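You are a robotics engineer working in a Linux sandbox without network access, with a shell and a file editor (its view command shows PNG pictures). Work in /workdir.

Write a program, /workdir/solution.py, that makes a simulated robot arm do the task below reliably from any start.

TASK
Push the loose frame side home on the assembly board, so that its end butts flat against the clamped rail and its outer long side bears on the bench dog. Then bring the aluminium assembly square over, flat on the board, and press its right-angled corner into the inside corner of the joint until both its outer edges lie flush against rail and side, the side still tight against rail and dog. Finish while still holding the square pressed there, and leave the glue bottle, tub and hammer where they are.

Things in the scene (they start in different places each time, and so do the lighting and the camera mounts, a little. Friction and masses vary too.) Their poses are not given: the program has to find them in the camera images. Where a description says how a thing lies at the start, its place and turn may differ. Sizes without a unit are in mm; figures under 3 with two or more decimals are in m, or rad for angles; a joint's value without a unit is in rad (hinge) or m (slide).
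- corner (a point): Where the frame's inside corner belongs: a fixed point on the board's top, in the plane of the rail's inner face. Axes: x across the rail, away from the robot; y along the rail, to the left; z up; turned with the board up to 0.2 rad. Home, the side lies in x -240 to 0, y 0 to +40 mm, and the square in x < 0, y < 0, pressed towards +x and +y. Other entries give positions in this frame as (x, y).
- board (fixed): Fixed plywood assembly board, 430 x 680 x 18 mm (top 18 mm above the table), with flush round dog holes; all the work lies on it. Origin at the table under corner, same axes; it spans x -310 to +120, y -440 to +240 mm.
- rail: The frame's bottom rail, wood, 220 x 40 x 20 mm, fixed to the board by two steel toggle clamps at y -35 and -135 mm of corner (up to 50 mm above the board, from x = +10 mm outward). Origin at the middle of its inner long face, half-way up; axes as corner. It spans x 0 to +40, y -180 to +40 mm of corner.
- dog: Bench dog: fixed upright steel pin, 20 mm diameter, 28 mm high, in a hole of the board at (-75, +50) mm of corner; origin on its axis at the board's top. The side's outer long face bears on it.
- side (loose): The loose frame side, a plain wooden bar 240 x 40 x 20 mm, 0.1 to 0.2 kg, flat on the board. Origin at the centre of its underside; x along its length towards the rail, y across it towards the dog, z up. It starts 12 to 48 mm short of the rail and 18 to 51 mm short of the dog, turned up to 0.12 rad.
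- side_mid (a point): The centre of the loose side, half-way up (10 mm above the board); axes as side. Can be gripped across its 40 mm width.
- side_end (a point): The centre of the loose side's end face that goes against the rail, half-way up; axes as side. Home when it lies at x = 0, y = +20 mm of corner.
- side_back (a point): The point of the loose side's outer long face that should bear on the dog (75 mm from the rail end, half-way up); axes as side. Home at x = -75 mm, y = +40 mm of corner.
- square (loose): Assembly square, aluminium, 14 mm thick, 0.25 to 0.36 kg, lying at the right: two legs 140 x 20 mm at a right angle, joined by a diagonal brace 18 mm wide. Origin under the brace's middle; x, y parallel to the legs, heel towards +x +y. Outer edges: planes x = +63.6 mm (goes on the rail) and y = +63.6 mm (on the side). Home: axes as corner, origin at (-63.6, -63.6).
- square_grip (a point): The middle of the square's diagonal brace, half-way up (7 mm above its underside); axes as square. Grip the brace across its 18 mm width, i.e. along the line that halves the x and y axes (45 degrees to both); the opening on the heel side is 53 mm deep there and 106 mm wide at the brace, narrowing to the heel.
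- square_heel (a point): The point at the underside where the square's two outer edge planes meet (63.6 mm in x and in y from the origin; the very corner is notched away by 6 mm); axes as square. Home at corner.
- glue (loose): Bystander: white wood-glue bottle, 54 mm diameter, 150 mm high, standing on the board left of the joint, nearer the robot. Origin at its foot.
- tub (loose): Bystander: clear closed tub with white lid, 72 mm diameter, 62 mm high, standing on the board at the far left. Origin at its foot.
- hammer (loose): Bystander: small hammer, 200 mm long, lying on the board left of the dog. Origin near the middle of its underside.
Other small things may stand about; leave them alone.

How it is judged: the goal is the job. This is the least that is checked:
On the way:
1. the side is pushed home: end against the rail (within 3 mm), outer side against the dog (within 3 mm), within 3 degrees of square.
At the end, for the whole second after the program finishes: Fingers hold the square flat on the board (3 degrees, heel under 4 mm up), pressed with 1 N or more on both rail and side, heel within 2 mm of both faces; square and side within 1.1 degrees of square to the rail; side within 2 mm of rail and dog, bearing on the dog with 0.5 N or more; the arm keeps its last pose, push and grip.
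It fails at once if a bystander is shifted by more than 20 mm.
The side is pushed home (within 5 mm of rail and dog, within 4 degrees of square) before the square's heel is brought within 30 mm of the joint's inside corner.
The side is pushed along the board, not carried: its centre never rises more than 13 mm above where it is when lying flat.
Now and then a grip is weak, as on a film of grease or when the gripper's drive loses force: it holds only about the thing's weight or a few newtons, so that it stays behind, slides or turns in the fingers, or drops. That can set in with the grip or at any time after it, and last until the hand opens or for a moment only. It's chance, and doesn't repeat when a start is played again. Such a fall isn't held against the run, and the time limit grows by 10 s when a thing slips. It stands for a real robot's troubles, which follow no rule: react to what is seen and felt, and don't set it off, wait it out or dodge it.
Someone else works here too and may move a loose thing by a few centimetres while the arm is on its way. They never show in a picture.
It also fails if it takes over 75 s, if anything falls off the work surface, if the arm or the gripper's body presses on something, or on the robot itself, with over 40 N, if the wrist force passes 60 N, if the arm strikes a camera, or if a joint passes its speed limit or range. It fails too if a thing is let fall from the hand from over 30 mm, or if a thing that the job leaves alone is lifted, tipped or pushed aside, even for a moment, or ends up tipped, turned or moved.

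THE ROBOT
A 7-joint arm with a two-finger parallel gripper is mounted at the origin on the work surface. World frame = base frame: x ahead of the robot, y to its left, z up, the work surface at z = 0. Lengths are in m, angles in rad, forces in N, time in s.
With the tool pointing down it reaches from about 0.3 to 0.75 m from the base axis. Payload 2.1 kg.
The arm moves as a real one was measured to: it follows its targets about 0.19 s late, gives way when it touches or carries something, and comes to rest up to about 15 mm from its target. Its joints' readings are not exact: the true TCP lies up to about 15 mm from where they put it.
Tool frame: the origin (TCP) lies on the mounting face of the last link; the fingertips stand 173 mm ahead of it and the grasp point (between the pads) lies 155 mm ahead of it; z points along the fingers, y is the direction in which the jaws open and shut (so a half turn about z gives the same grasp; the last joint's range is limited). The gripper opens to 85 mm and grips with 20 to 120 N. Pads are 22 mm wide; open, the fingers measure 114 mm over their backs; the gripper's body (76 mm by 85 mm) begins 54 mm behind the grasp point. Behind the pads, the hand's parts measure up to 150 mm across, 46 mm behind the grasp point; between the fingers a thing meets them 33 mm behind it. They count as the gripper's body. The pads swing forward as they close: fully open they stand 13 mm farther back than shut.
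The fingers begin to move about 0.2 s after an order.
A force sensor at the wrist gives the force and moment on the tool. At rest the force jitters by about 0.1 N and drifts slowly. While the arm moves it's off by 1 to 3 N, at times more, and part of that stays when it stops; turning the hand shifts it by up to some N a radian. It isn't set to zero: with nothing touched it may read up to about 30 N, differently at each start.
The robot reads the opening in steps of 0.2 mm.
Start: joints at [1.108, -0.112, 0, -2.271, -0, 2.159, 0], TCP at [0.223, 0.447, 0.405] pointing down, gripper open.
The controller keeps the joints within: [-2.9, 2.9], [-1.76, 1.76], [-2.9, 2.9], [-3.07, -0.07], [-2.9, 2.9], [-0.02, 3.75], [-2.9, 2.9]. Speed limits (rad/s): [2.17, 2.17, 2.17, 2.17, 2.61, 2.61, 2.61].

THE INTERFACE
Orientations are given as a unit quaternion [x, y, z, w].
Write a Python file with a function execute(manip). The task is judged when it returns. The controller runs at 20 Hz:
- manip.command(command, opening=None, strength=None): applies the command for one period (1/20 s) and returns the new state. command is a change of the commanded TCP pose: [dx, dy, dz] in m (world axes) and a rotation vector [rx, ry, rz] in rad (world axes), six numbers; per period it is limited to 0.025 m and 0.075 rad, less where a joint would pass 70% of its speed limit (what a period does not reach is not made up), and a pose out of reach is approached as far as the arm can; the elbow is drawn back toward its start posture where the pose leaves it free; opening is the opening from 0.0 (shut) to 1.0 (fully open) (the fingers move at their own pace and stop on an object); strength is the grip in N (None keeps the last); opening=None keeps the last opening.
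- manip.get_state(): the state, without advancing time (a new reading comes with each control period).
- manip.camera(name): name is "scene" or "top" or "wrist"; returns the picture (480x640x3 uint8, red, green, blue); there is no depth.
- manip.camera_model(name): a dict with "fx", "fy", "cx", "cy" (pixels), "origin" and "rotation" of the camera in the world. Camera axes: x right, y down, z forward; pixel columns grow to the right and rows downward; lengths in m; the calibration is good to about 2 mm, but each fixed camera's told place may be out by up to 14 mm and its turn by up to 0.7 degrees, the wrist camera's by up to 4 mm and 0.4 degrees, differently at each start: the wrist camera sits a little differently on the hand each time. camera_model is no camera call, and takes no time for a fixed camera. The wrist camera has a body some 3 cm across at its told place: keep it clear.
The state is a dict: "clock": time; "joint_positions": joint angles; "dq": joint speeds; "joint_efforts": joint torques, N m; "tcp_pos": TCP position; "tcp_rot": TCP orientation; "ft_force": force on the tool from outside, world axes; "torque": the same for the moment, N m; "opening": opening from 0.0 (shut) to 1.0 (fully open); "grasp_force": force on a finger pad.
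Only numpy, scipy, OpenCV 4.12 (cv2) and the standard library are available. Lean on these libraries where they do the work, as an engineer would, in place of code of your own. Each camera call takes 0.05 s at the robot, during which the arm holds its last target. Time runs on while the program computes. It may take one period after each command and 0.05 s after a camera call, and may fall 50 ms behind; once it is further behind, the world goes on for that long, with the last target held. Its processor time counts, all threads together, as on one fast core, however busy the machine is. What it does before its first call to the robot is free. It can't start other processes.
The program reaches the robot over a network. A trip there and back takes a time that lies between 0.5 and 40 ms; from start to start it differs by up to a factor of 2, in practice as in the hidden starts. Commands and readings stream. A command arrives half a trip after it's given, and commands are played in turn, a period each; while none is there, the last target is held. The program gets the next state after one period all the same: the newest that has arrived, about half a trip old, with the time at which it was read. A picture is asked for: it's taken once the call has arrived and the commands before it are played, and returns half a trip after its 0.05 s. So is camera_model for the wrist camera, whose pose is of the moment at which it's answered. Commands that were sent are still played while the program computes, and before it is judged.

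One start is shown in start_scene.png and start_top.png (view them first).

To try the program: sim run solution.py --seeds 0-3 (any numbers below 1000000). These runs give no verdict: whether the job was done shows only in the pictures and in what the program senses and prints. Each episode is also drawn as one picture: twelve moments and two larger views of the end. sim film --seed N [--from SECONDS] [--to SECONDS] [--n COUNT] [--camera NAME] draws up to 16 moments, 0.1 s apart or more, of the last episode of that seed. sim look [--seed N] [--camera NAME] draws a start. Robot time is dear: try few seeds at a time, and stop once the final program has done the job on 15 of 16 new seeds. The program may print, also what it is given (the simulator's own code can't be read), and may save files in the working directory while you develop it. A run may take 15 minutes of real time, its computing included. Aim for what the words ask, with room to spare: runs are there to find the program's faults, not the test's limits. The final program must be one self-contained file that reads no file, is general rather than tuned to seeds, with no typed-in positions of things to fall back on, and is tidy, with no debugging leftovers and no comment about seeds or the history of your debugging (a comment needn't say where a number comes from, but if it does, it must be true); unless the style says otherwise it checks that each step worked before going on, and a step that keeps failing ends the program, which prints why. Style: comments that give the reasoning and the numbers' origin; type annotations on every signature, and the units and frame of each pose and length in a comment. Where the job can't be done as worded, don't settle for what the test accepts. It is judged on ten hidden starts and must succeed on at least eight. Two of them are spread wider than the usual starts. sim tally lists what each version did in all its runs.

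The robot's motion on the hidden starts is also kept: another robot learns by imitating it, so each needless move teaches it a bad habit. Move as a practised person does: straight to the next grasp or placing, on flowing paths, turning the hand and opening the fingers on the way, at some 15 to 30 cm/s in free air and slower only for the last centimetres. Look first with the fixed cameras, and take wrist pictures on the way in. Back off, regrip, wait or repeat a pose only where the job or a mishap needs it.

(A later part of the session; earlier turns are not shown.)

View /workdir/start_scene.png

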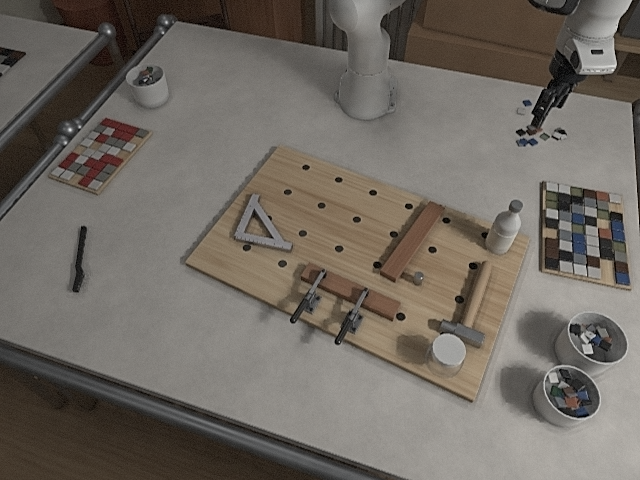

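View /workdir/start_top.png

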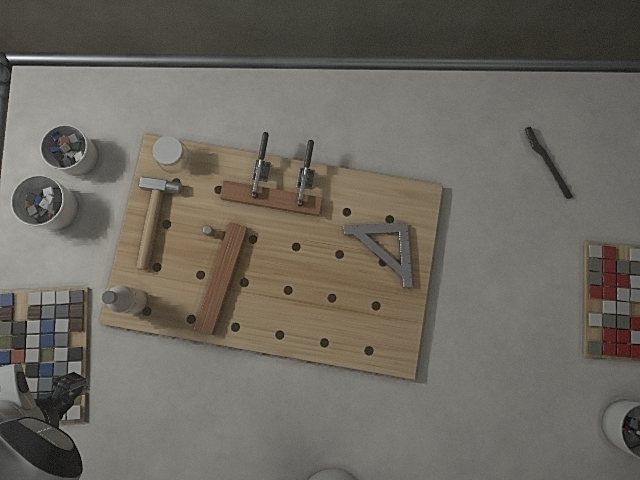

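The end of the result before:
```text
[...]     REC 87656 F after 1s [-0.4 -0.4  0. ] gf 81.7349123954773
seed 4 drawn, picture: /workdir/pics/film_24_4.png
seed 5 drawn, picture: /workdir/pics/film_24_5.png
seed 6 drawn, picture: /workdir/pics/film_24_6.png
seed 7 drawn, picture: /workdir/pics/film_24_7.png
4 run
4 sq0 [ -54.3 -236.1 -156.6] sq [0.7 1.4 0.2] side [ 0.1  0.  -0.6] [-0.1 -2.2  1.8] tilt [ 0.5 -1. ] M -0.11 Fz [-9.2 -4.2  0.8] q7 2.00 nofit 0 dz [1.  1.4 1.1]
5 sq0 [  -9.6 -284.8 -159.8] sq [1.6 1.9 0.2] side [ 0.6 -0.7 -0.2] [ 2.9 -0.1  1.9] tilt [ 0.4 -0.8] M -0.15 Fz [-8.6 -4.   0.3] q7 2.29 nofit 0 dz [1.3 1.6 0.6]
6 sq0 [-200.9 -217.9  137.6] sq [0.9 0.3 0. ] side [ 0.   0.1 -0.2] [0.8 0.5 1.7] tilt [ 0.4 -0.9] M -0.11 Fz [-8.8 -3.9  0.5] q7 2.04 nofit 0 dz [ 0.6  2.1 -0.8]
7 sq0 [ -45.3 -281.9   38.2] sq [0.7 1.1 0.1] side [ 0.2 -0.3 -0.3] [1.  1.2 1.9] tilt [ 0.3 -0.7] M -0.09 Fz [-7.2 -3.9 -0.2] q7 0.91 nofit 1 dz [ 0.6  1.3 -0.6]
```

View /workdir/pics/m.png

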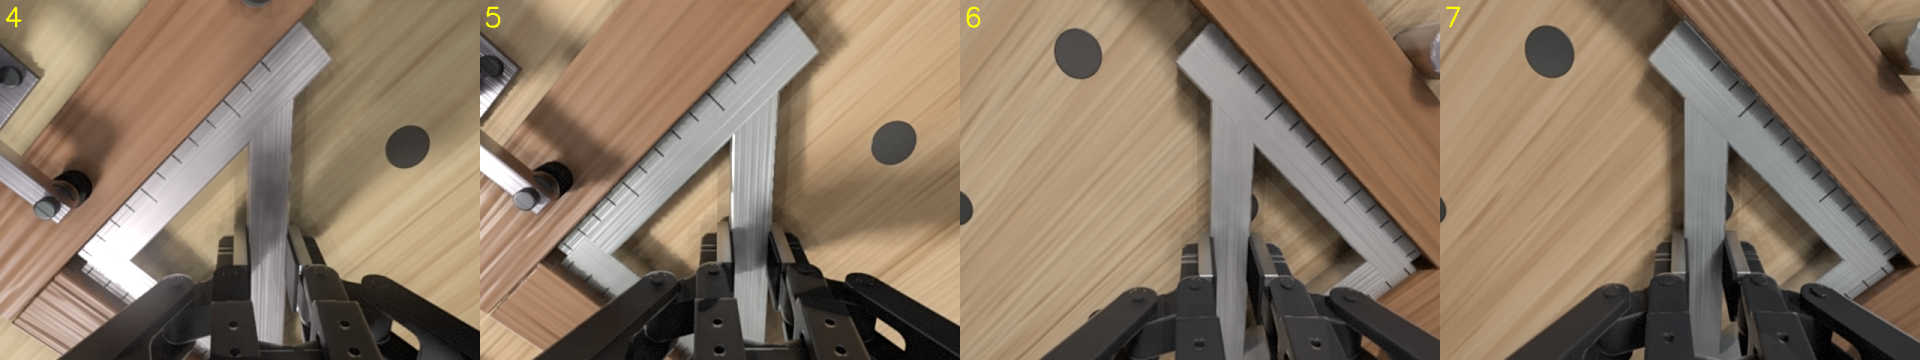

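```bash
cd /workdir; python3 dev/show.py s4 11 30 2 | cut -c1-200; python3 dev/show.py s6 16.5 30 1 | grep -v pic;  python3 dev/show.py s5 2 5.5 2 | grep -v pic; python3 dev/show.py s7 | cut -c1-150
```

```text
11.07 [ -53.8 -235.4    5.3  -21.8] e [ 0.8 -0.1 -0.7] [-0.3 -0.2  0.3] F [-0.  -0.7 -0.8] -0.00 w44.1 g0 q7 0.28 z [6.9 1.4 2.3]
11.18 [ -53.1 -234.1    4.4  -21.7] e [-0.2 -2.  -1.2] [-0.4 -0.   0.1] F [-0.4 -0.4 -0.4] -0.00 w44.1 g0 q7 0.28 z [6.9 1.4 2.3]
11.28 [ -53.5 -234.4    3.3  -21.7] e [-0.3 -2.5 -0.5] [-0.4  0.   0.1] F [ 0.1 -0.3 -0.8] -0.00 w44.1 g0 q7 0.28 z [6.9 1.4 2.3]
11.38 [ -54.6 -237.8    3.8  -21.8] e [ 0.3 -1.5  0.5] [-0.4 -0.1  0.2] F [ 6.8  1.7 -4.2] 0.06 w37.1 g2 q7 0.28 z [6.9 1.4 2.3]
11.47 [ -54.5 -242.7    5.1  -22. ] e [ 1.3  4.2 -0.6] [-0.1 -0.2  0.3] F [-0.8  0.3 -0.3] 0.03 w22.2 g0 q7 0.28 z [6.9 1.4 2.3]
11.57 [ -53.  -240.9    5.5  -21.8] e [ 0.3  6.2 -1.6] [-0.1 -0.   0.4] F [ 2.7  3.2 -9.5] 0.01 w15.7 g83 q7 0.28 z [6.9 1.4 2.3]
11.86 [ -52.5 -234.     5.5  -21.1] e [-1.1 -1.8  0. ] [-0.4  0.2 -0.4] F [-0.2 -0.1 -3.4] -0.00 w15.7 g82 q7 0.28 z [6.9 1.4 2.3]
11.96 [ -52.6 -234.     5.4  -21.1] e [-1.2 -2.4  0. ] [-0.4  0.1 -0.5] F [-0.6 -0.9 -2.2] 0.00 w16.1 g61 q7 0.28 z [6.9 1.4 2.3]
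12.06 [ -52.6 -234.1    5.4  -21.1] e [-1.2 -2.3  0. ] [-0.4  0.1 -0.4] F [-0.3 -1.1 -2. ] 0.03 w16.4 g60 q7 0.28 z [6.9 1.4 2.3]
12.16 [ -52.6 -234.2    5.4  -20.9] e [-1.6 -2.4  0. ] [-0.3  0.1 -0.2] F [ 0.1 -1.1 -3.8] 0.09 w16.4 g60 q7 0.28 z [6.9 1.4 2.3]
12.26 [ -52.7 -234.5    5.3  -20.1] e [-2.4 -2.5  0. ] [-0.2  0.1  0.3] F [ 0.3 -2.1 -6. ] 0.13 w16.4 g60 q7 0.28 z [6.9 1.4 2.3]
12.36 [ -52.5 -235.2    5.2  -18.2] e [-4.1 -2.4  0. ] [-0.1  0.1  0.6] F [-0.1 -0.9 -6.9] 0.14 w16.4 g60 q7 0.25 z [6.9 1.4 2.3]
12.46 [ -52.9 -236.4    5.1  -15.3] e [-6.6 -2.   0. ] [-0.1  0.2  0.6] F [-0.4 -1.3 -6.9] 0.12 w16.4 g60 q7 0.20 z [6.9 1.4 2.3]
12.56 [ -54.9 -238.2    5.   -11.9] e [-8.8 -1.3  0. ] [-0.1  0.3  0.6] F [-1.2 -1.  -6. ] 0.08 w16.4 g60 q7 0.15 z [6.9 1.4 2.3]
12.66 [ -59.1 -240.2    5.    -7.7] e [-9.6 -0.3  0. ] [-0.1  0.5  0.7] F [-2.  -1.3 -5.9] 0.07 w16.4 g59 q7 0.08 z [6.9 1.4 2.3]
12.76 [ -64.7 -241.7    5.    -3. ] e [-9.   0.4  0. ] [-0.   0.4  0.8] F [-0.6 -1.  -5.8] 0.08 w16.4 g59 q7 0.00 z [6.9 1.4 2.3]
12.86 [ -70.6 -242.8    5.     2.4] e [-8.1  0.5  0. ] [-0.   0.3  0.9] F [-1.2 -1.2 -5.1] 0.08 w16.4 g59 q7 -0.08 z [6.9 1.4 2.3]
12.96 [ -76.3 -244.1    5.     8.3] e [-7.7  0.3  0. ] [-0.1  0.2  0.9] F [-1.  -0.3 -5.3] 0.11 w16.4 g59 q7 -0.18 z [6.9 1.4 2.3]
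13.06 [ -82.2 -245.7    4.9   14.7] e [-7.7  0.4  0. ] [-0.1  0.2  0.9] F [-0.7  0.  -5.4] 0.10 w16.4 g59 q7 -0.28 z [6.9 1.4 2.3]
13.25 [ -93.9 -248.4    4.3   27.7] e [-6.7  1.   0. ] [-0.   0.1  1. ] F [-0.5 -0.7 -4.4] 0.05 w16.4 g59 q7 -0.50 z [6.9 1.4 2.3]
13.35 [ -99.1 -248.4    4.3   32. ] e [-5.3  1.3  0. ] [-0.1  0.   1.2] F [ 1.   0.3 -5. ] 0.14 w16.4 g59 q7 -0.57 z [6.9 1.4 2.3]
13.45 [-102.7 -247.3    4.4   37.3] e [-4.4  1.8  0. ] [-0.   0.   1.6] F [-1.7  0.6 -5.3] 0.15 w16.4 g59 q7 -0.65 z [6.9 1.4 2.3]
13.55 [-106.2 -244.2    4.4   44.2] e [-4.2  1.6  0. ] [0.  0.  0.7] F [-1.1  1.4 -4.9] 0.13 w16.4 g59 q7 -0.75 z [6.9 1.4 2.3]
13.65 [-110.2 -239.7    4.4   51.2] e [-3.7  0.8  0. ] [-0.   0.  -0.1] F [ 0.1  1.1 -4. ] 0.13 w16.4 g59 q7 -0.86 z [6.9 1.4 2.3]
13.75 [-114.4 -234.7    4.5   58.1] e [-2.9  0.8  0. ] [-0.1 -0.   0.5] F [-0.1  2.8 -4.2] 0.15 w16.4 g59 q7 -0.96 z [6.9 1.4 2.3]
13.85 [-118.1 -228.6    4.6   65.7] e [-2.   1.4  0. ] [-0.  -0.1  1.2] F [-0.7  2.2 -4.1] 0.14 w16.4 g59 q7 -1.07 z [6.9 1.4 2.3]
13.95 [-120.8 -220.7    4.7   73.7] e [-1.1  1.6  0. ] [ 0.  -0.1  1.2] F [-0.1  1.9 -3.6] 0.12 w16.4 g59 q7 -1.18 z [6.9 1.4 2.3]
14.05 [-122.5 -211.4    4.7   81.5] e [-0.3  0.9  0. ] [-0.  -0.1  1. ] F [ 0.1  0.4 -4.1] 0.12 w16.4 g59 q7 -1.29 z [6.9 1.4 2.3]
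14.15 [-123.3 -201.6    4.9   88.7] e [0.3 0.2 0. ] [-0.1 -0.1  0.9] F [-1.  -0.5 -2.6] 0.10 w16.4 g58 q7 -1.39 z [6.9 1.4 2.3]
14.25 [-124.3 -192.     5.    95.7] e [1.5 0.2 0. ] [-0.1 -0.1  0.8] F [-0.8  1.6  0.4] 0.09 w16.4 g58 q7 -1.48 z [6.9 1.4 2.3]
14.35 [-124.9 -182.3    5.1  102.4] e [3.7 0.6 0. ] [-0.1 -0.1  0.6] F [ 0.7  1.2 -0.4] 0.09 w16.4 g58 q7 -1.57 z [6.9 1.4 2.3]
14.45 [-124.8 -172.8    5.2  108.5] e [6.2 1.6 0. ] [-0.1 -0.   0.4] F [-0.5  3.1 -2.3] 0.05 w16.4 g58 q7 -1.65 z [6.9 1.4 2.3]
14.55 [-122.  -162.4    5.3  114.1] e [7.8 2.5 0. ] [-0.1  0.1  0.3] F [ 0.8  1.  -2.3] 0.05 w16.4 g58 q7 -1.72 z [6.9 1.4 2.3]
14.65 [-116.1 -150.5    5.4  119.1] e [6.8 2.1 0. ] [-0.2  0.5  0.2] F [ 0.1  0.9 -2.6] 0.04 w16.4 g58 q7 -1.78 z [6.9 1.4 2.3]
14.75 [-110.5 -138.7    5.5  123.6] e [4.4 0.4 0. ] [-0.3  0.8  0. ] F [-0.5  1.  -2.4] 0.06 w16.4 g58 q7 -1.84 z [6.9 1.4 2.3]
14.85 [-106.7 -128.9    5.5  127.4] e [ 3.7 -0.3  0. ] [-0.3  0.7 -0.1] F [-0.7  2.1 -3. ] 0.05 w16.4 g59 q7 -1.88 z [6.9 1.4 2.3]
14.95 [-103.  -120.4    5.5  130.5] e [3.8 0.2 0. ] [-0.3  0.4 -0.2] F [ 0.5  1.3 -3.1] 0.04 w16.4 g58 q7 -1.92 z [6.9 1.4 2.3]
15.05 [ -99.1 -112.2    5.6  132.9] e [3.2 0.6 0. ] [-0.3  0.5 -0.2] F [-0.1  1.7 -2.9] 0.03 w16.4 g59 q7 -1.95 z [6.9 1.4 2.3]
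15.15 [ -95.9 -104.2    5.7  134.7] e [2.4 0.  0. ] [-0.4  0.5 -0.4] F [-0.2  1.  -2.4] 0.02 w16.4 g58 q7 -1.96 z [6.9 1.4 2.3]
15.35 [-90.6 -93.6   5.7 136.2] e [ 1.3 -0.3  0. ] [-0.1  0.3 -0.7] F [-0.4  2.4 -4.2] 0.02 w16.4 g58 q7 -1.97 z [6.9 1.4 2.3]
15.45 [-88.8 -91.    5.7 136.5] e [0.4 0.1 0. ] [ 0.1  0.4 -1.1] F [ 0.7  0.  -5.6] 0.01 w16.4 g59 q7 -1.97 z [6.7 2.5 2.3]
15.55 [-87.6 -89.8   5.7 136.6] e [-0.2  0.5  0. ] [ 0.1  0.5 -1.4] F [ 0.5  0.6 -4.7] -0.01 w16.4 g59 q7 -1.97 z [7.1 2.6 2.3]
15.65 [-86.3 -88.2   5.8 136.6] e [-0.   1.5  0. ] [ 0.2  0.5 -1.7] F [ 0.2  0.2 -4. ] -0.00 w16.4 g59 q7 -1.97 z [7.3 2.7 2.3]
15.75 [-83.9 -85.1   5.8 136.4] e [0.4 2.  0. ] [ 0.2  0.4 -1.7] F [ 0.8  0.4 -3.6] -0.00 w16.4 g59 q7 -1.97 z [7.5 3.  2.3]
15.85 [-80.5 -80.8   5.9 136.3] e [0.8 1.6 0. ] [ 0.2  0.3 -1.6] F [-0.2  0.3 -3.8] 0.01 w16.4 g58 q7 -1.97 z [7.8 3.  2.3]
15.95 [-76.5 -76.2   5.9 136.3] e [0.9 0.9 0. ] [ 0.1  0.2 -1.6] F [-0.3 -0.1 -2.7] -0.00 w16.4 g58 q7 -1.97 z [7.6 3.3 2.3]
16.05 [-72.5 -72.    5.9 136.3] e [0. 0. 0.] [ 0.1  0.2 -1.6] F [ 0.9 -0.1 -3.3] -0.01 w16.4 g58 q7 -1.97 z [7.6 3.4 2.3]
16.15 [-69.  -68.8   5.9 136.1] e [0. 0. 0.] [ 0.1  0.2 -1.5] F [ 0.2 -0.5 -4.5] -0.01 w16.4 g59 q7 -1.97 z [7.6 3.4 2.3]
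16.25 [-65.9 -66.1   5.9 136. ] e [0. 0. 0.] [ 0.   0.1 -1.3] F [ 0.9 -0.2 -4.3] 0.00 w16.4 g59 q7 -1.97 z [7.6 3.4 2.3]
16.35 [-63.1 -63.9   6.  135.8] e [0. 0. 0.] [ 0.   0.1 -1.1] F [ 0.7  0.4 -3.9] 0.04 w16.4 g59 q7 -1.97 z [7.6 3.4 2.3]
16.45 [-60.8 -63.2   6.  135.7] e [0. 0. 0.] [ 0.1  0.  -1. ] F [ 0.6  1.7 -4.1] -0.09 w16.4 g60 q7 -1.97 z [7.6 3.4 2.3]
16.55 [-58.8 -63.2   6.1 135.5] e [0. 0. 0.] [ 0.3 -0.1 -0.8] F [ 3.   3.6 -5.5] -0.10 w16.4 g61 q7 -1.97 z [7.6 3.4 2.3]
16.65 [-58.7 -63.1   6.2 135.3] e [0. 0. 0.] [ 0.5 -0.4 -0.6] F [ 3.8  4.2 -6.1] -0.19 w16.4 g61 q7 -1.97 z [7.6 3.4 2.3]
16.75 [-58.5 -63.1   6.3 135.1] e [0. 0. 0.] [ 0.6 -0.7 -0. ] F [ 5.8  5.6 -7.1] -0.20 w16.4 g61 q7 -1.97 z [7.6 3.4 2.3]
16.85 [-58.3 -63.1   6.4 135. ] e [0. 0. 0.] [ 0.7 -0.8 -0. ] F [ 6.4  6.3 -7. ] -0.21 w16.4 g61 q7 -1.97 z [7.6 3.4 2.3]
16.95 [-58.1 -63.1   6.4 134.8] e [0. 0. 0.] [ 0.7 -0.8 -0. ] F [ 6.9  6.6 -7.1] -0.23 w16.4 g61 q7 -1.97 z [7.6 3.4 2.3]
17.05 [-57.8 -63.1   6.4 134.6] e [0. 0. 0.] [ 0.8 -0.8 -0. ] F [ 6.7  7.1 -7. ] -0.24 w16.4 g61 q7 -1.97 z [7.6 3.4 2.3]
17.15 [-57.7 -63.1   6.4 134.6] e [0. 0. 0.] [ 0.7 -0.8 -0. ] F [ 8.1  7.7 -8. ] -0.22 w16.4 g62 q7 -1.97 z [7.6 3.4 2.3]
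17.25 [-57.7 -63.    6.4 134.6] e [0. 0. 0.] [ 0.7 -0.9 -0. ] F [ 8.7  8.2 -9.2] -0.20 w16.4 g62 q7 -1.98 z [7.6 3.4 2.3]
17.35 [-57.6 -63.    6.4 134.6] e [0. 0. 0.] [ 0.6 -0.9 -0. ] F [  9.6   8.3 -10.5] -0.18 w16.4 g63 q7 -1.98 z [7.6 3.4 2.3]
17.45 [-57.6 -63.    6.4 134.6] e [0. 0. 0.] [ 0.6 -0.9 -0. ] F [ 8.4  7.9 -8.6] -0.15 w16.4 g62 q7 -1.99 z [7.6 3.4 2.3]
17.73 [-62.3 -61.8   8.5 134.7] e [0. 0. 0.] [ 0.5 -1.  -0. ] F [ 6.2  7.6 -6.6] -0.11 w16.4 g61 q7 -2.00 z [7.6 3.4 2.3]
pic 0.12 n=-1 [0. 0. 0. 0.] [('side', array([-164.2,  -67.8,   -4.5])), ('square', array([ -54.3, -236.1, -156.6]))] 
pic 0.20 n=-1 [0. 0. 0. 0.] [] 
pic 2.31 n=7 [-260.1   -7.1  188.4    9.6] [('side', array([-162.5,  -68.2,   -4.7]))] (array([659.6, 110.8,  22.1]), array([-0.2, -1.3, -9.5]))
pic 2.80 n=3 [-209.9  -56.3  120.8   -2.4] [('side', array([-163.2,  -67.4,   -4.4]))] (array([657.5, 111.5,  22.3]), array([-0.2, -1.3, -9.4]))
pic 3.30 n=2 [-187.1  -67.2   54.3   -5.5] [('side', array([-163.4,  -67.1,   -4.5]))] (array([656.1, 112.2,  20.6]), array([-0.2, -1.2, -9.2]))
pic 5.10 n=1 [-191.2  -65.6    6.    -4.6] [('side', array([-162.8,  -67.8,   -4.4]))] (array([656.1, 112.8,  20.3]), array([-0.2, -1.2, -9.2]))
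pic 6.09 n=1 [-170.   -16.8    5.    -1.4] [('side', array([-141.6,  -17.7,   -1.2]))] (array([656.9, 113.3,  21.1]), array([-0.2, -1.2, -9.2]))
pic 7.23 n=1 [-148.4   20.6    4.3   -0.7] [('side', array([-119.9,   20. ,   -0.6]))] (array([657.6, 112.7,  21.6]), array([-0.2, -1.3, -9.2]))
pic 9.12 n=5 [ -87.9 -150.1  101.6  -14.4] [('square', array([ -53.5, -236. , -156.4]))] (array([655.9, 108.5,  18.4]), array([-0.6, -1.1, -9.3]))
pic 9.57 n=4 [ -62.7 -210.8   92.   -19.8] [('square', array([ -53.4, -236.5, -156.8]))] (array([653.9, 106.2,  16.2]), array([-0.7, -0.8, -9.3]))
pic 10.03 n=2 [ -53.  -237.4   50.   -21.6] [('square', array([ -53.5, -236.5, -156.6]))] (array([652.5, 108.4,  15.6]), array([-0.7, -0.8, -9.2]))
pic 11.72 n=1 [ -52.7 -236.7    5.5  -21.4] [('square', array([ -52.9, -236.2, -156.1]))] (array([652.7, 108.2,  15.7]), array([-0.7, -0.8, -9.2]))
pic 11.81 n=-1 [0. 0. 0. 0.] [('side', array([-119.9,   18.7,    0.1]))] 
pic 13.20 n=2 [ -87.3 -247.7    4.3   20.8] [('square', array([ -87.6, -247.4, -114. ]))] (array([651.9, 109.2,  16.3]), array([-0.7, -0.8, -9.2]))
pic 15.30 n=0 [-93.2 -98.1   5.7 135.6] [('square', array([-93.5, -98.3,   0.9]))] (array([651.9, 109.2,  16.3]), array([-0.7, -0.8, -9.2]))
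pic 17.60 n=1 [-62.2 -61.7   8.5 134.7] [('square', array([-62.9, -62.2,   0.2]))] (array([656.2, 107.2,  14.4]), array([-0.7, -0.8, -9.1]))
pic 17.68 n=-1 [0. 0. 0. 0.] [('side', array([-120.1,   17.8,    1.8]))] 
16.54 [-86.6 -81.5   5.1 -46.2] e [ 0.1 -2.3  0. ] [-0.4  0.1  1.3] F [ 0.1  0.3 -3.8] 0.04 w15.1 g81 q7 0.56 z [ 4.4 -5.9 -1. ]
16.59 [-84.4 -79.4   5.1 -46.1] e [ 0.4 -2.9  0. ] [-0.3  0.1  1.2] F [-0.4 -0.5 -3.1] 0.03 w15.1 g81 q7 0.57 z [ 4.5 -5.8 -1. ]
16.64 [-82.1 -77.3   5.1 -45.9] e [ 0.5 -3.3  0. ] [-0.3  0.1  1.1] F [-0.4  0.7 -3.9] -0.00 w15.1 g81 q7 0.57 z [ 4.3 -5.9 -1. ]
16.69 [-79.8 -75.5   5.1 -45.8] e [ 0.5 -3.4  0. ] [-0.3  0.1  1. ] F [-0.3 -0.3 -3.5] 0.01 w15.1 g81 q7 0.58 z [ 4.2 -5.7 -1. ]
16.74 [-77.6 -73.8   5.1 -45.8] e [ 0.6 -3.2  0. ] [-0.3  0.1  1. ] F [ 0.1 -0.3 -3.9] -0.01 w15.1 g81 q7 0.58 z [ 4.1 -5.8 -1. ]
16.79 [-75.6 -72.4   5.1 -45.7] e [ 0.6 -2.8  0. ] [-0.3  0.1  0.9] F [ 0.2 -0.5 -3.9] 0.01 w15.1 g81 q7 0.59 z [ 4.1 -5.9 -1. ]
16.84 [-73.7 -71.1   5.1 -45.7] e [0. 0. 0.] [-0.3  0.1  0.8] F [ 0.4 -0.5 -4.3] -0.00 w15.1 g81 q7 0.59 z [ 4.2 -6.  -1. ]
16.89 [-72.  -69.9   5.1 -45.6] e [0. 0. 0.] [-0.2  0.   0.8] F [ 0.2 -0.8 -4.9] 0.01 w15.1 g81 q7 0.59 z [ 4.2 -6.  -1. ]
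16.94 [-70.3 -68.7   5.1 -45.6] e [0. 0. 0.] [-0.2  0.   0.7] F [ 0.5  0.  -4.9] 0.01 w15.1 g81 q7 0.60 z [ 4.2 -6.  -1. ]
16.99 [-68.7 -67.5   5.1 -45.5] e [0. 0. 0.] [-0.2  0.   0.6] F [ 0.7  0.4 -4.2] 0.01 w15.1 g81 q7 0.60 z [ 4.2 -6.  -1. ]
17.04 [-67.2 -66.3   5.1 -45.5] e [0. 0. 0.] [-0.2  0.   0.6] F [ 0.8  0.9 -3.7] 0.01 w15.1 g81 q7 0.61 z [ 4.2 -6.  -1. ]
17.09 [-65.7 -65.    5.1 -45.5] e [0. 0. 0.] [-0.1  0.   0.5] F [ 0.6 -0.2 -4.8] 0.00 w15.1 g81 q7 0.61 z [ 4.2 -6.  -1. ]
17.14 [-64.9 -63.8   5.1 -45.4] e [0. 0. 0.] [-0.1  0.   0.5] F [ 2.1  0.5 -4.6] -0.12 w15.1 g81 q7 0.62 z [ 4.2 -6.  -1. ]
17.19 [-64.8 -63.5   5.1 -45.3] e [0. 0. 0.] [-0.1 -0.1  0.4] F [ 3.2  1.6 -5. ] -0.09 w15.1 g82 q7 0.62 z [ 4.2 -6.  -1. ]
17.24 [-64.8 -63.5   5.1 -45.2] e [0. 0. 0.] [ 0.  -0.3  0.3] F [ 3.9  1.9 -5.6] -0.08 w15.1 g82 q7 0.62 z [ 4.2 -6.  -1. ]
17.29 [-64.7 -63.4   5.1 -45.2] e [0. 0. 0.] [ 0.1 -0.5  0.3] F [ 5.6  2.3 -5.6] -0.10 w15.1 g82 q7 0.63 z [ 4.2 -6.  -1. ]
17.34 [-64.6 -63.4   5.1 -45.3] e [0. 0. 0.] [ 0.1 -0.7  0.3] F [ 6.2  3.  -6.2] -0.14 w15.1 g82 q7 0.63 z [ 4.2 -6.  -1. ]
17.39 [-64.6 -63.4   5.1 -45.3] e [0. 0. 0.] [ 0.2 -0.8  0.3] F [ 6.7  3.  -6.3] -0.15 w15.1 g82 q7 0.63 z [ 4.2 -6.  -1. ]
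17.44 [-64.5 -63.3   5.1 -45.2] e [0. 0. 0.] [ 0.2 -0.8  0.3] F [ 7.4  3.6 -7.5] -0.15 w15.1 g82 q7 0.63 z [ 4.2 -6.  -1. ]
17.49 [-64.5 -63.3   5.1 -45.2] e [0. 0. 0.] [ 0.2 -0.8  0.3] F [ 7.6  4.1 -8. ] -0.16 w15.1 g82 q7 0.63 z [ 4.2 -6.  -1. ]
17.54 [-64.5 -63.2   5.1 -45.1] e [0. 0. 0.] [ 0.2 -0.8 -0. ] F [ 8.2  4.8 -8.1] -0.15 w15.1 g82 q7 0.64 z [ 4.2 -6.  -1. ]
17.59 [-64.4 -63.2   5.1 -45.1] e [0. 0. 0.] [ 0.3 -0.8 -0. ] F [ 8.5  5.1 -8.4] -0.16 w15.1 g82 q7 0.64 z [ 4.2 -6.  -1. ]
17.64 [-64.4 -63.2   5.1 -45.1] e [0. 0. 0.] [ 0.3 -0.9 -0. ] F [ 9.3  5.7 -8.9] -0.15 w15.1 g82 q7 0.64 z [ 4.2 -6.  -1. ]
17.69 [-64.4 -63.2   5.1 -45.1] e [0. 0. 0.] [ 0.4 -0.9 -0. ] F [10.1  5.8 -9.8] -0.16 w15.1 g82 q7 0.64 z [ 4.2 -6.  -1. ]
17.74 [-64.4 -63.1   5.1 -45.1] e [0. 0. 0.] [ 0.4 -0.9 -0. ] F [ 9.7  6.5 -9.6] -0.16 w15.1 g82 q7 0.65 z [ 4.2 -6.  -1. ]
17.79 [-64.4 -63.1   5.1 -45.1] e [0. 0. 0.] [ 0.4 -0.9 -0. ] F [ 8.9  6.6 -8.7] -0.15 w15.1 g82 q7 0.65 z [ 4.2 -6.  -1. ]
17.84 [-64.4 -63.1   5.1 -45.1] e [0. 0. 0.] [ 0.5 -0.9 -0. ] F [ 8.5  6.8 -8.1] -0.14 w15.1 g82 q7 0.65 z [ 4.2 -6.  -1. ]
17.89 [-64.4 -63.1   5.1 -45.1] e [0. 0. 0.] [ 0.4 -0.9 -0. ] F [ 7.7  7.1 -7.2] -0.14 w15.1 g82 q7 0.65 z [ 4.2 -6.  -1. ]
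17.94 [-64.4 -63.1   5.1 -45.1] e [0. 0. 0.] [ 0.4 -0.9 -0. ] F [ 7.5  7.4 -6.6] -0.13 w15.1 g82 q7 0.65 z [ 4.2 -6.  -1. ]
17.99 [-64.5 -63.1   5.1 -45.1] e [0. 0. 0.] [ 0.4 -0.9 -0. ] F [ 7.2  7.2 -6.2] -0.12 w15.1 g82 q7 0.65 z [ 4.2 -6.  -1. ]
18.23 [-64.6 -63.7   5.2 -45. ] e [0. 0. 0.] [ 0.4 -0.9 -0. ] F [ 5.6  7.7 -4.6] -0.11 w15.1 g81 q7 0.65 z [ 4.2 -6.  -1. ]
2.01 [-368.5  196.5  190.3   36.1] e [-2.4  0.6 -0.5] [-0.1  0.1 -0.3] F [-0.6  0.2 -0.4] 0.02 w66.0 g0 q7 0.10 z [-2.   6.9  0.7]
2.11 [-355.6  172.5  189.9   32.6] e [-1.4  1.3 -0. ] [-0.2  0.2 -0.3] F [-0.7 -0.   1. ] 0.02 w66.0 g0 q7 0.10 z [-2.7  6.9  0.4]
2.21 [-342.3  149.   190.    29.1] e [-0.2  1.   0.1] [-0.2  0.2 -0.3] F [ 1.7 -1.1  0.2] 0.02 w66.0 g0 q7 0.10 z [-2.8  6.9  0.6]
2.31 [-329.7  125.1  189.7   25.6] e [ 0.6  0.6 -0.1] [-0.2  0.3 -0.3] F [0.  1.8 0.1] 0.02 w66.0 g0 q7 0.10 z [-2.   6.8  0.9]
2.41 [-318.5  100.6  189.3   22. ] e [2.9 1.5 0.6] [-0.2  0.2 -0.3] F [0.8 2.2 1.2] 0.03 w66.0 g0 q7 0.10 z [-1.5  7.3  1. ]
2.51 [-307.4   77.2  190.5   18.5] e [5.7 2.5 0.4] [-0.4  0.3 -0.1] F [-1.5 -0.5  0.5] 0.02 w66.0 g0 q7 0.10 z [-1.2  8.1  1.1]
2.61 [-295.    56.   192.9   15.1] e [ 7.3  2.3 -1.7] [-0.6  0.5  0. ] F [ 0.  -1.6 -1. ] 0.03 w66.0 g0 q7 0.10 z [-2.2  8.1  1.4]
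2.71 [-282.    36.1  194.5   12. ] e [ 7.2  1.  -4. ] [-0.6  0.7  0.1] F [-0.7 -1.1 -0.5] 0.02 w66.0 g0 q7 0.10 z [-2.3  7.3  1. ]
2.81 [-269.7   16.2  193.8    9.1] e [ 6.5  0.3 -4.5] [-0.4  0.7  0.1] F [-0.7 -0.4 -0.6] 0.03 w66.0 g0 q7 0.10 z [-2.6  7.   1. ]
2.91 [-258.    -3.5  190.4    6.3] e [ 6.2  0.8 -3.3] [0.  0.5 0.1] F [-0.6  1.  -0.1] 0.03 w66.0 g0 q7 0.10 z [-2.4  6.9  1. ]
3.01 [-246.4  -22.1  183.4    3.7] e [ 5.1  2.3 -2.5] [0.4 0.5 0.1] F [-0.3  1.1 -0.3] 0.00 w66.0 g0 q7 0.10 z [-3.   7.4  0.7]
3.20 [-232.5  -47.5  157.2   -0.4] e [ 4.2  1.9 -2.6] [0.1 0.  0.4] F [-1.3  1.  -0.7] 0.03 w66.0 g0 q7 0.08 z [-2.8  8.2  0.8]
3.30 [-227.5  -55.2  144.7   -1.5] e [ 5.3  2.  -1.4] [ 0.3 -0.5  0.3] F [ 1.  -1.1 -1.5] 0.02 w66.0 g0 q7 0.08 z [-2.9  8.2  0.4]
3.40 [-220.2  -60.9  132.5   -2.8] e [ 3.9  0.7 -2.3] [ 0.5 -0.2  0.3] F [ 1.1 -0.4  1.1] 0.02 w66.0 g0 q7 0.07 z [-2.6  7.4  0.1]
3.50 [-213.4  -67.9  118.    -4.3] e [ 1.7 -1.  -4. ] [0.2 0.3 0.5] F [0.3 0.2 1.1] 0.01 w66.0 g0 q7 0.05 z [-1.9  7.3  0.4]
3.69 [-206.4  -87.1   85.3   -6.1] e [ 3.4  3.3 -3.3] [-0.2 -0.2  0.4] F [-1.1 -0.5  1.3] 0.03 w66.0 g0 q7 0.01 z [-2.   7.2  1.3]
3.79 [-203.4  -91.6   72.6   -6.6] e [ 4.7  6.5 -0.3] [ 0.3 -0.8  0.2] F [-0.5  1.3  0.3] 0.01 w66.0 g0 q7 0.00 z [-2.5  7.5  2. ]
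3.89 [-198.6  -89.    62.9   -7. ] e [1.4 4.5 0.3] [ 0.5 -0.5  0.4] F [-0.5 -1.7  0.3] 0.00 w66.0 g0 q7 -0.00 z [-2.7  8.   2.3]
3.99 [-197.1  -85.5   53.6   -6.9] e [-2.1 -0.7 -0.2] [0.2 0.1 0.4] F [-0.1 -1.2 -1. ] 0.01 w66.0 g0 q7 -0.02 z [-2.7  7.3  1.9]
4.19 [-200.6  -91.4   37.3   -6.9] e [-0.3  1.4  0.1] [ 0.2 -0.6  0.3] F [ 0.1  0.1 -0.4] 0.00 w66.0 g0 q7 -0.03 z [-2.3  6.9  1.8]
4.29 [-200.   -93.9   32.9   -7. ] e [0.8 5.8 1.1] [ 0.3 -0.8  0.4] F [ 0.5  0.9 -0.6] 0.01 w66.0 g0 q7 -0.04 z [-2.5  7.   1.7]
4.39 [-197.3  -90.7   30.1   -7. ] e [-1.9  5.7  0.7] [ 0.2 -0.3  0.6] F [-0.3 -0.  -0.3] -0.01 w66.0 g0 q7 -0.04 z [-2.5  7.3  1.1]
4.49 [-197.1  -85.8   27.7   -6.6] e [-3.9  1.1  0.5] [0.  0.1 0.3] F [ 0.9 -1.3  0.2] -0.01 w66.0 g0 q7 -0.04 z [-2.5  7.3  1.1]
4.59 [-197.5  -84.2   26.7   -6.4] e [-3.3 -2.4  1.3] [-0.1 -0.1 -0.1] F [-0.4 -0.8  0.3] -0.01 w66.0 g0 q7 -0.04 z [-2.5  7.3  1.1]
4.69 [-197.7  -86.6   26.3   -6.7] e [-2.9 -1.7  1.4] [-0.1 -0.1  0. ] F [-0.  -1.1  0.1] 0.01 w66.0 g0 q7 -0.04 z [-2.5  7.3  1.1]
4.79 [-197.6  -89.6   25.    -7.1] e [-3.   1.5  0.4] [-0.2 -0.1  0.4] F [0.6 0.4 0.3] 0.01 w66.0 g0 q7 -0.04 z [-2.5  7.3  1.1]
4.89 [-197.7  -89.7   21.8   -7. ] e [-3.   3.4 -0.8] [-0.2  0.   0.6] F [ 0.8 -0.6  0.7] 0.01 w66.0 g0 q7 -0.04 z [-2.5  7.3  1.1]
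4.99 [-198.4  -87.    17.2   -6.7] e [-2.5  1.7 -0.9] [-0.2  0.   0.4] F [ 1.  -0.5  0.8] 0.00 w66.0 g0 q7 -0.04 z [-2.5  7.3  1.1]
5.09 [-199.1  -84.7   12.2   -6.4] e [-1.7 -1.3 -0.2] [-0.2 -0.1  0. ] F [ 0.3 -1.8  0.4] -0.01 w66.0 g0 q7 -0.04 z [-2.5  7.3  1.1]
5.19 [-199.5  -85.2    8.1   -6.5] e [-1.2 -2.3  0.7] [-0.1 -0.1 -0.1] F [-0.3 -0.8  0.4] -0.01 w66.0 g0 q7 -0.04 z [-2.5  7.3  1.1]
5.29 [-200.   -87.6    5.7   -6.7] e [-0.8 -0.5  1.3] [-0.1 -0.1  0.1] F [ 0.4 -0.2  0.9] 0.01 w66.0 g0 q7 -0.04 z [-2.5  7.3  1.1]
5.39 [-200.2  -88.8    5.1   -6.9] e [-0.4  1.6  1.3] [-0.1 -0.1  0.4] F [-0.1 -0.4  0.5] 0.01 w66.0 g0 q7 -0.04 z [-2.5  7.3  1.1]
5.49 [-199.9  -87.7    5.    -6.9] e [-0.5  1.7  1.1] [-0.2 -0.1  0.4] F [ 0.3 -0.2  0.8] -0.00 w59.0 g0 q7 -0.04 z [-2.5  7.3  1.1]
pic 0.12 n=-1 [0. 0. 0. 0.] [('side', array([-174.4, -131.2,    4.5])), ('square', array([ -45.3, -281.9,   38.2]))] 
pic 0.20 n=-1 [0. 0. 0. 0.] [] 
pic 2.80 n=6 [-255.9  -60.4  179.4   13. ] [('side', array([-172.8, -130.1,    4.3]))] (array([633.8,  53. ,  23.1]), array([-0.3, -0.7, -6.2]))
pic 3.29 n=4 [-216.2 -115.9  112.8    6.1] [('side', array([-173.6, -129.5,    4.2]))] (array([630.7,  53.9,  23. ]), array([-0.4, -0.7, -6. ]))
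pic 3.79 n=3 [-197.8 -134.5   50.6    3.8] [('side', array([-173.7, -129.1,    4.5]))] (array([629.6,  54.4,  22.3]), array([-0.4, -0.7, -5.9]))
pic 5.54 n=1 [-201.9 -132.8    6.6    4.5] [('side', array([-173. , -130.7,    5.4]))] (array([630.1,  55.6,  21.7]), array([-0.4, -0.7, -5.9]))
pic 7.08 n=1 [-166.6  -13.7    5.3    0.1] [('side', array([-137.6,  -14.1,    0.9]))] (array([631.8,  55.9,  23. ]), array([-0.4, -0.7, -5.9]))
pic 8.22 n=1 [-149.4   22.3    5.    -1.3] [('side', array([-120.3,   21. ,   -0.6]))] (array([632.4,  55.3,  23.5]), array([-0.4, -0.7, -5.9]))
pic 10.32 n=6 [ -76.5 -188.2   96.7   -5.1] [('square', array([ -45.3, -281.9,   38.3]))] (array([629.1,  50.2,  21.3]), array([-0.8, -0.7, -6. ]))
pic 10.77 n=3 [ -52.5 -251.    94.5   -6.3] [('square', array([ -45.4, -282.1,   38. ]))] (array([626.9,  47.7,  19.5]), array([-0.6, -0.8, -5.9]))
pic 11.22 n=1 [ -44.4 -281.8   53.7   -6.8] [('square', array([ -45.2, -282.1,   38. ]))] (array([625.9,  49.4,  18.8]), array([-0.6, -0.7, -5.9]))
pic 12.96 n=1 [ -43.8 -282.5    2.9   -6.8] [('square', array([ -45.1, -282.7,   38.3]))] (array([626.4,  50.1,  18.9]), array([-0.6, -0.7, -5.9]))
pic 13.05 n=-1 [0. 0. 0. 0.] [('side', array([-119.4,   17.6,   -1.8]))] 
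pic 14.99 n=1 [ -91.7 -115.5    5.5  -44.2] [('square', array([ -93.1, -115. ,    0.7]))] (array([628.8,  51.6,  18. ]), array([-0.5, -0.8, -5.9]))
pic 17.04 n=1 [-61.1 -62.5   6.5 -45.1] [('square', array([-62.6, -62.1,  -0. ]))] (array([629.3,  52.7,  17.6]), array([-0.5, -0.8, -5.9]))
pic 17.13 n=-1 [0. 0. 0. 0.] [('side', array([-119. ,   20.1,    2.3]))] 
pic 18.57 n=0 [-116.4 -173.1    5.5  -45.1] [('square', array([-117.9, -172.5,   -0.1]))] (array([629.3,  52.7,  17.6]), array([-0.5, -0.8, -5.9]))
pic 20.52 n=2 [-141.4  -58.9   90.7  -16.2] [('side', None)] (array([631.5,  53. ,  23.1]), array([-0.5, -0.8, -6. ]))
pic 20.96 n=2 [-151.5    3.    92.    -0.4] [('side', array([-119.8,   18.6,    0.4]))] (array([632.6,  53.8,  26. ]), array([-0.5, -0.9, -6.1]))
pic 21.41 n=3 [-155.8   17.3   87.9    2.6] [('side', array([-121.1,   19. ,    0.4]))] (array([634.8,  53.2,  21.4]), array([-0.6, -1. , -6.3]))
pic 21.86 n=2 [-149.8   17.7   40.8    0.9] [('side', array([-119.5,   18.7,    0.4]))] (array([632.2,  54.7,  25.3]), array([-0.6, -1. , -6.1]))
pic 23.30 n=1 [-146.9   18.4    7.     0.7] [('side', array([-119.9,   17.9,    1.2]))] (array([631.8,  55.1,  25. ]), array([-0.6, -1. , -6.1]))
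pic 24.59 n=1 [-146.8   21.2    7.2   -0.7] [('side', array([-119.8,   19.7,   -0.3]))] (array([632.2,  55.3,  25. ]), array([-0.6, -1. , -6.1]))
pic 26.23 n=3 [-131.3 -104.4   96.5  -27.1] [('square', array([-129.1, -192.3,    0.2]))] (array([630.7,  52.5,  23.2]), array([-0.7, -0.9, -6. ]))
pic 26.68 n=3 [-133.9 -171.7   91.8  -42.1] [('square', array([-129.3, -192.7,   -0.2]))] (array([629.6,  50.6,  20.6]), array([-0.8, -0.9, -6. ]))
pic 27.13 n=1 [-130.8 -193.4   46.7  -45.6] [('square', array([-129.4, -192.2,    0.1]))] (array([628.9,  52. ,  20.3]), array([-0.7, -0.9, -6.1]))
pic 28.77 n=0 [-128.5 -191.8    3.5  -45.2] [('square', array([-129.4, -191.8,   -0. ]))] (array([628.9,  52. ,  20.3]), array([-0.7, -0.9, -6.1]))
pic 28.87 n=-1 [0. 0. 0. 0.] [('side', array([-119.1,   16.7,   -0.9]))] 
pic 30.01 n=1 [ -97.6 -114.4    4.3  -44.8] [('square', array([ -98.6, -114.4,    0.4]))] (array([629.7,  52.2,  20.1]), array([-0.7, -0.9, -6. ]))
pic 31.91 n=1 [-61.9 -62.5   4.9 -45.3] [('square', array([-62.9, -62.5,   0.1]))] (array([630.1,  52.6,  19.9]), array([-0.7, -0.9, -6.1]))
pic 32.00 n=-1 [0. 0. 0. 0.] [('side', array([-119. ,   21.2,    1.9]))]
```

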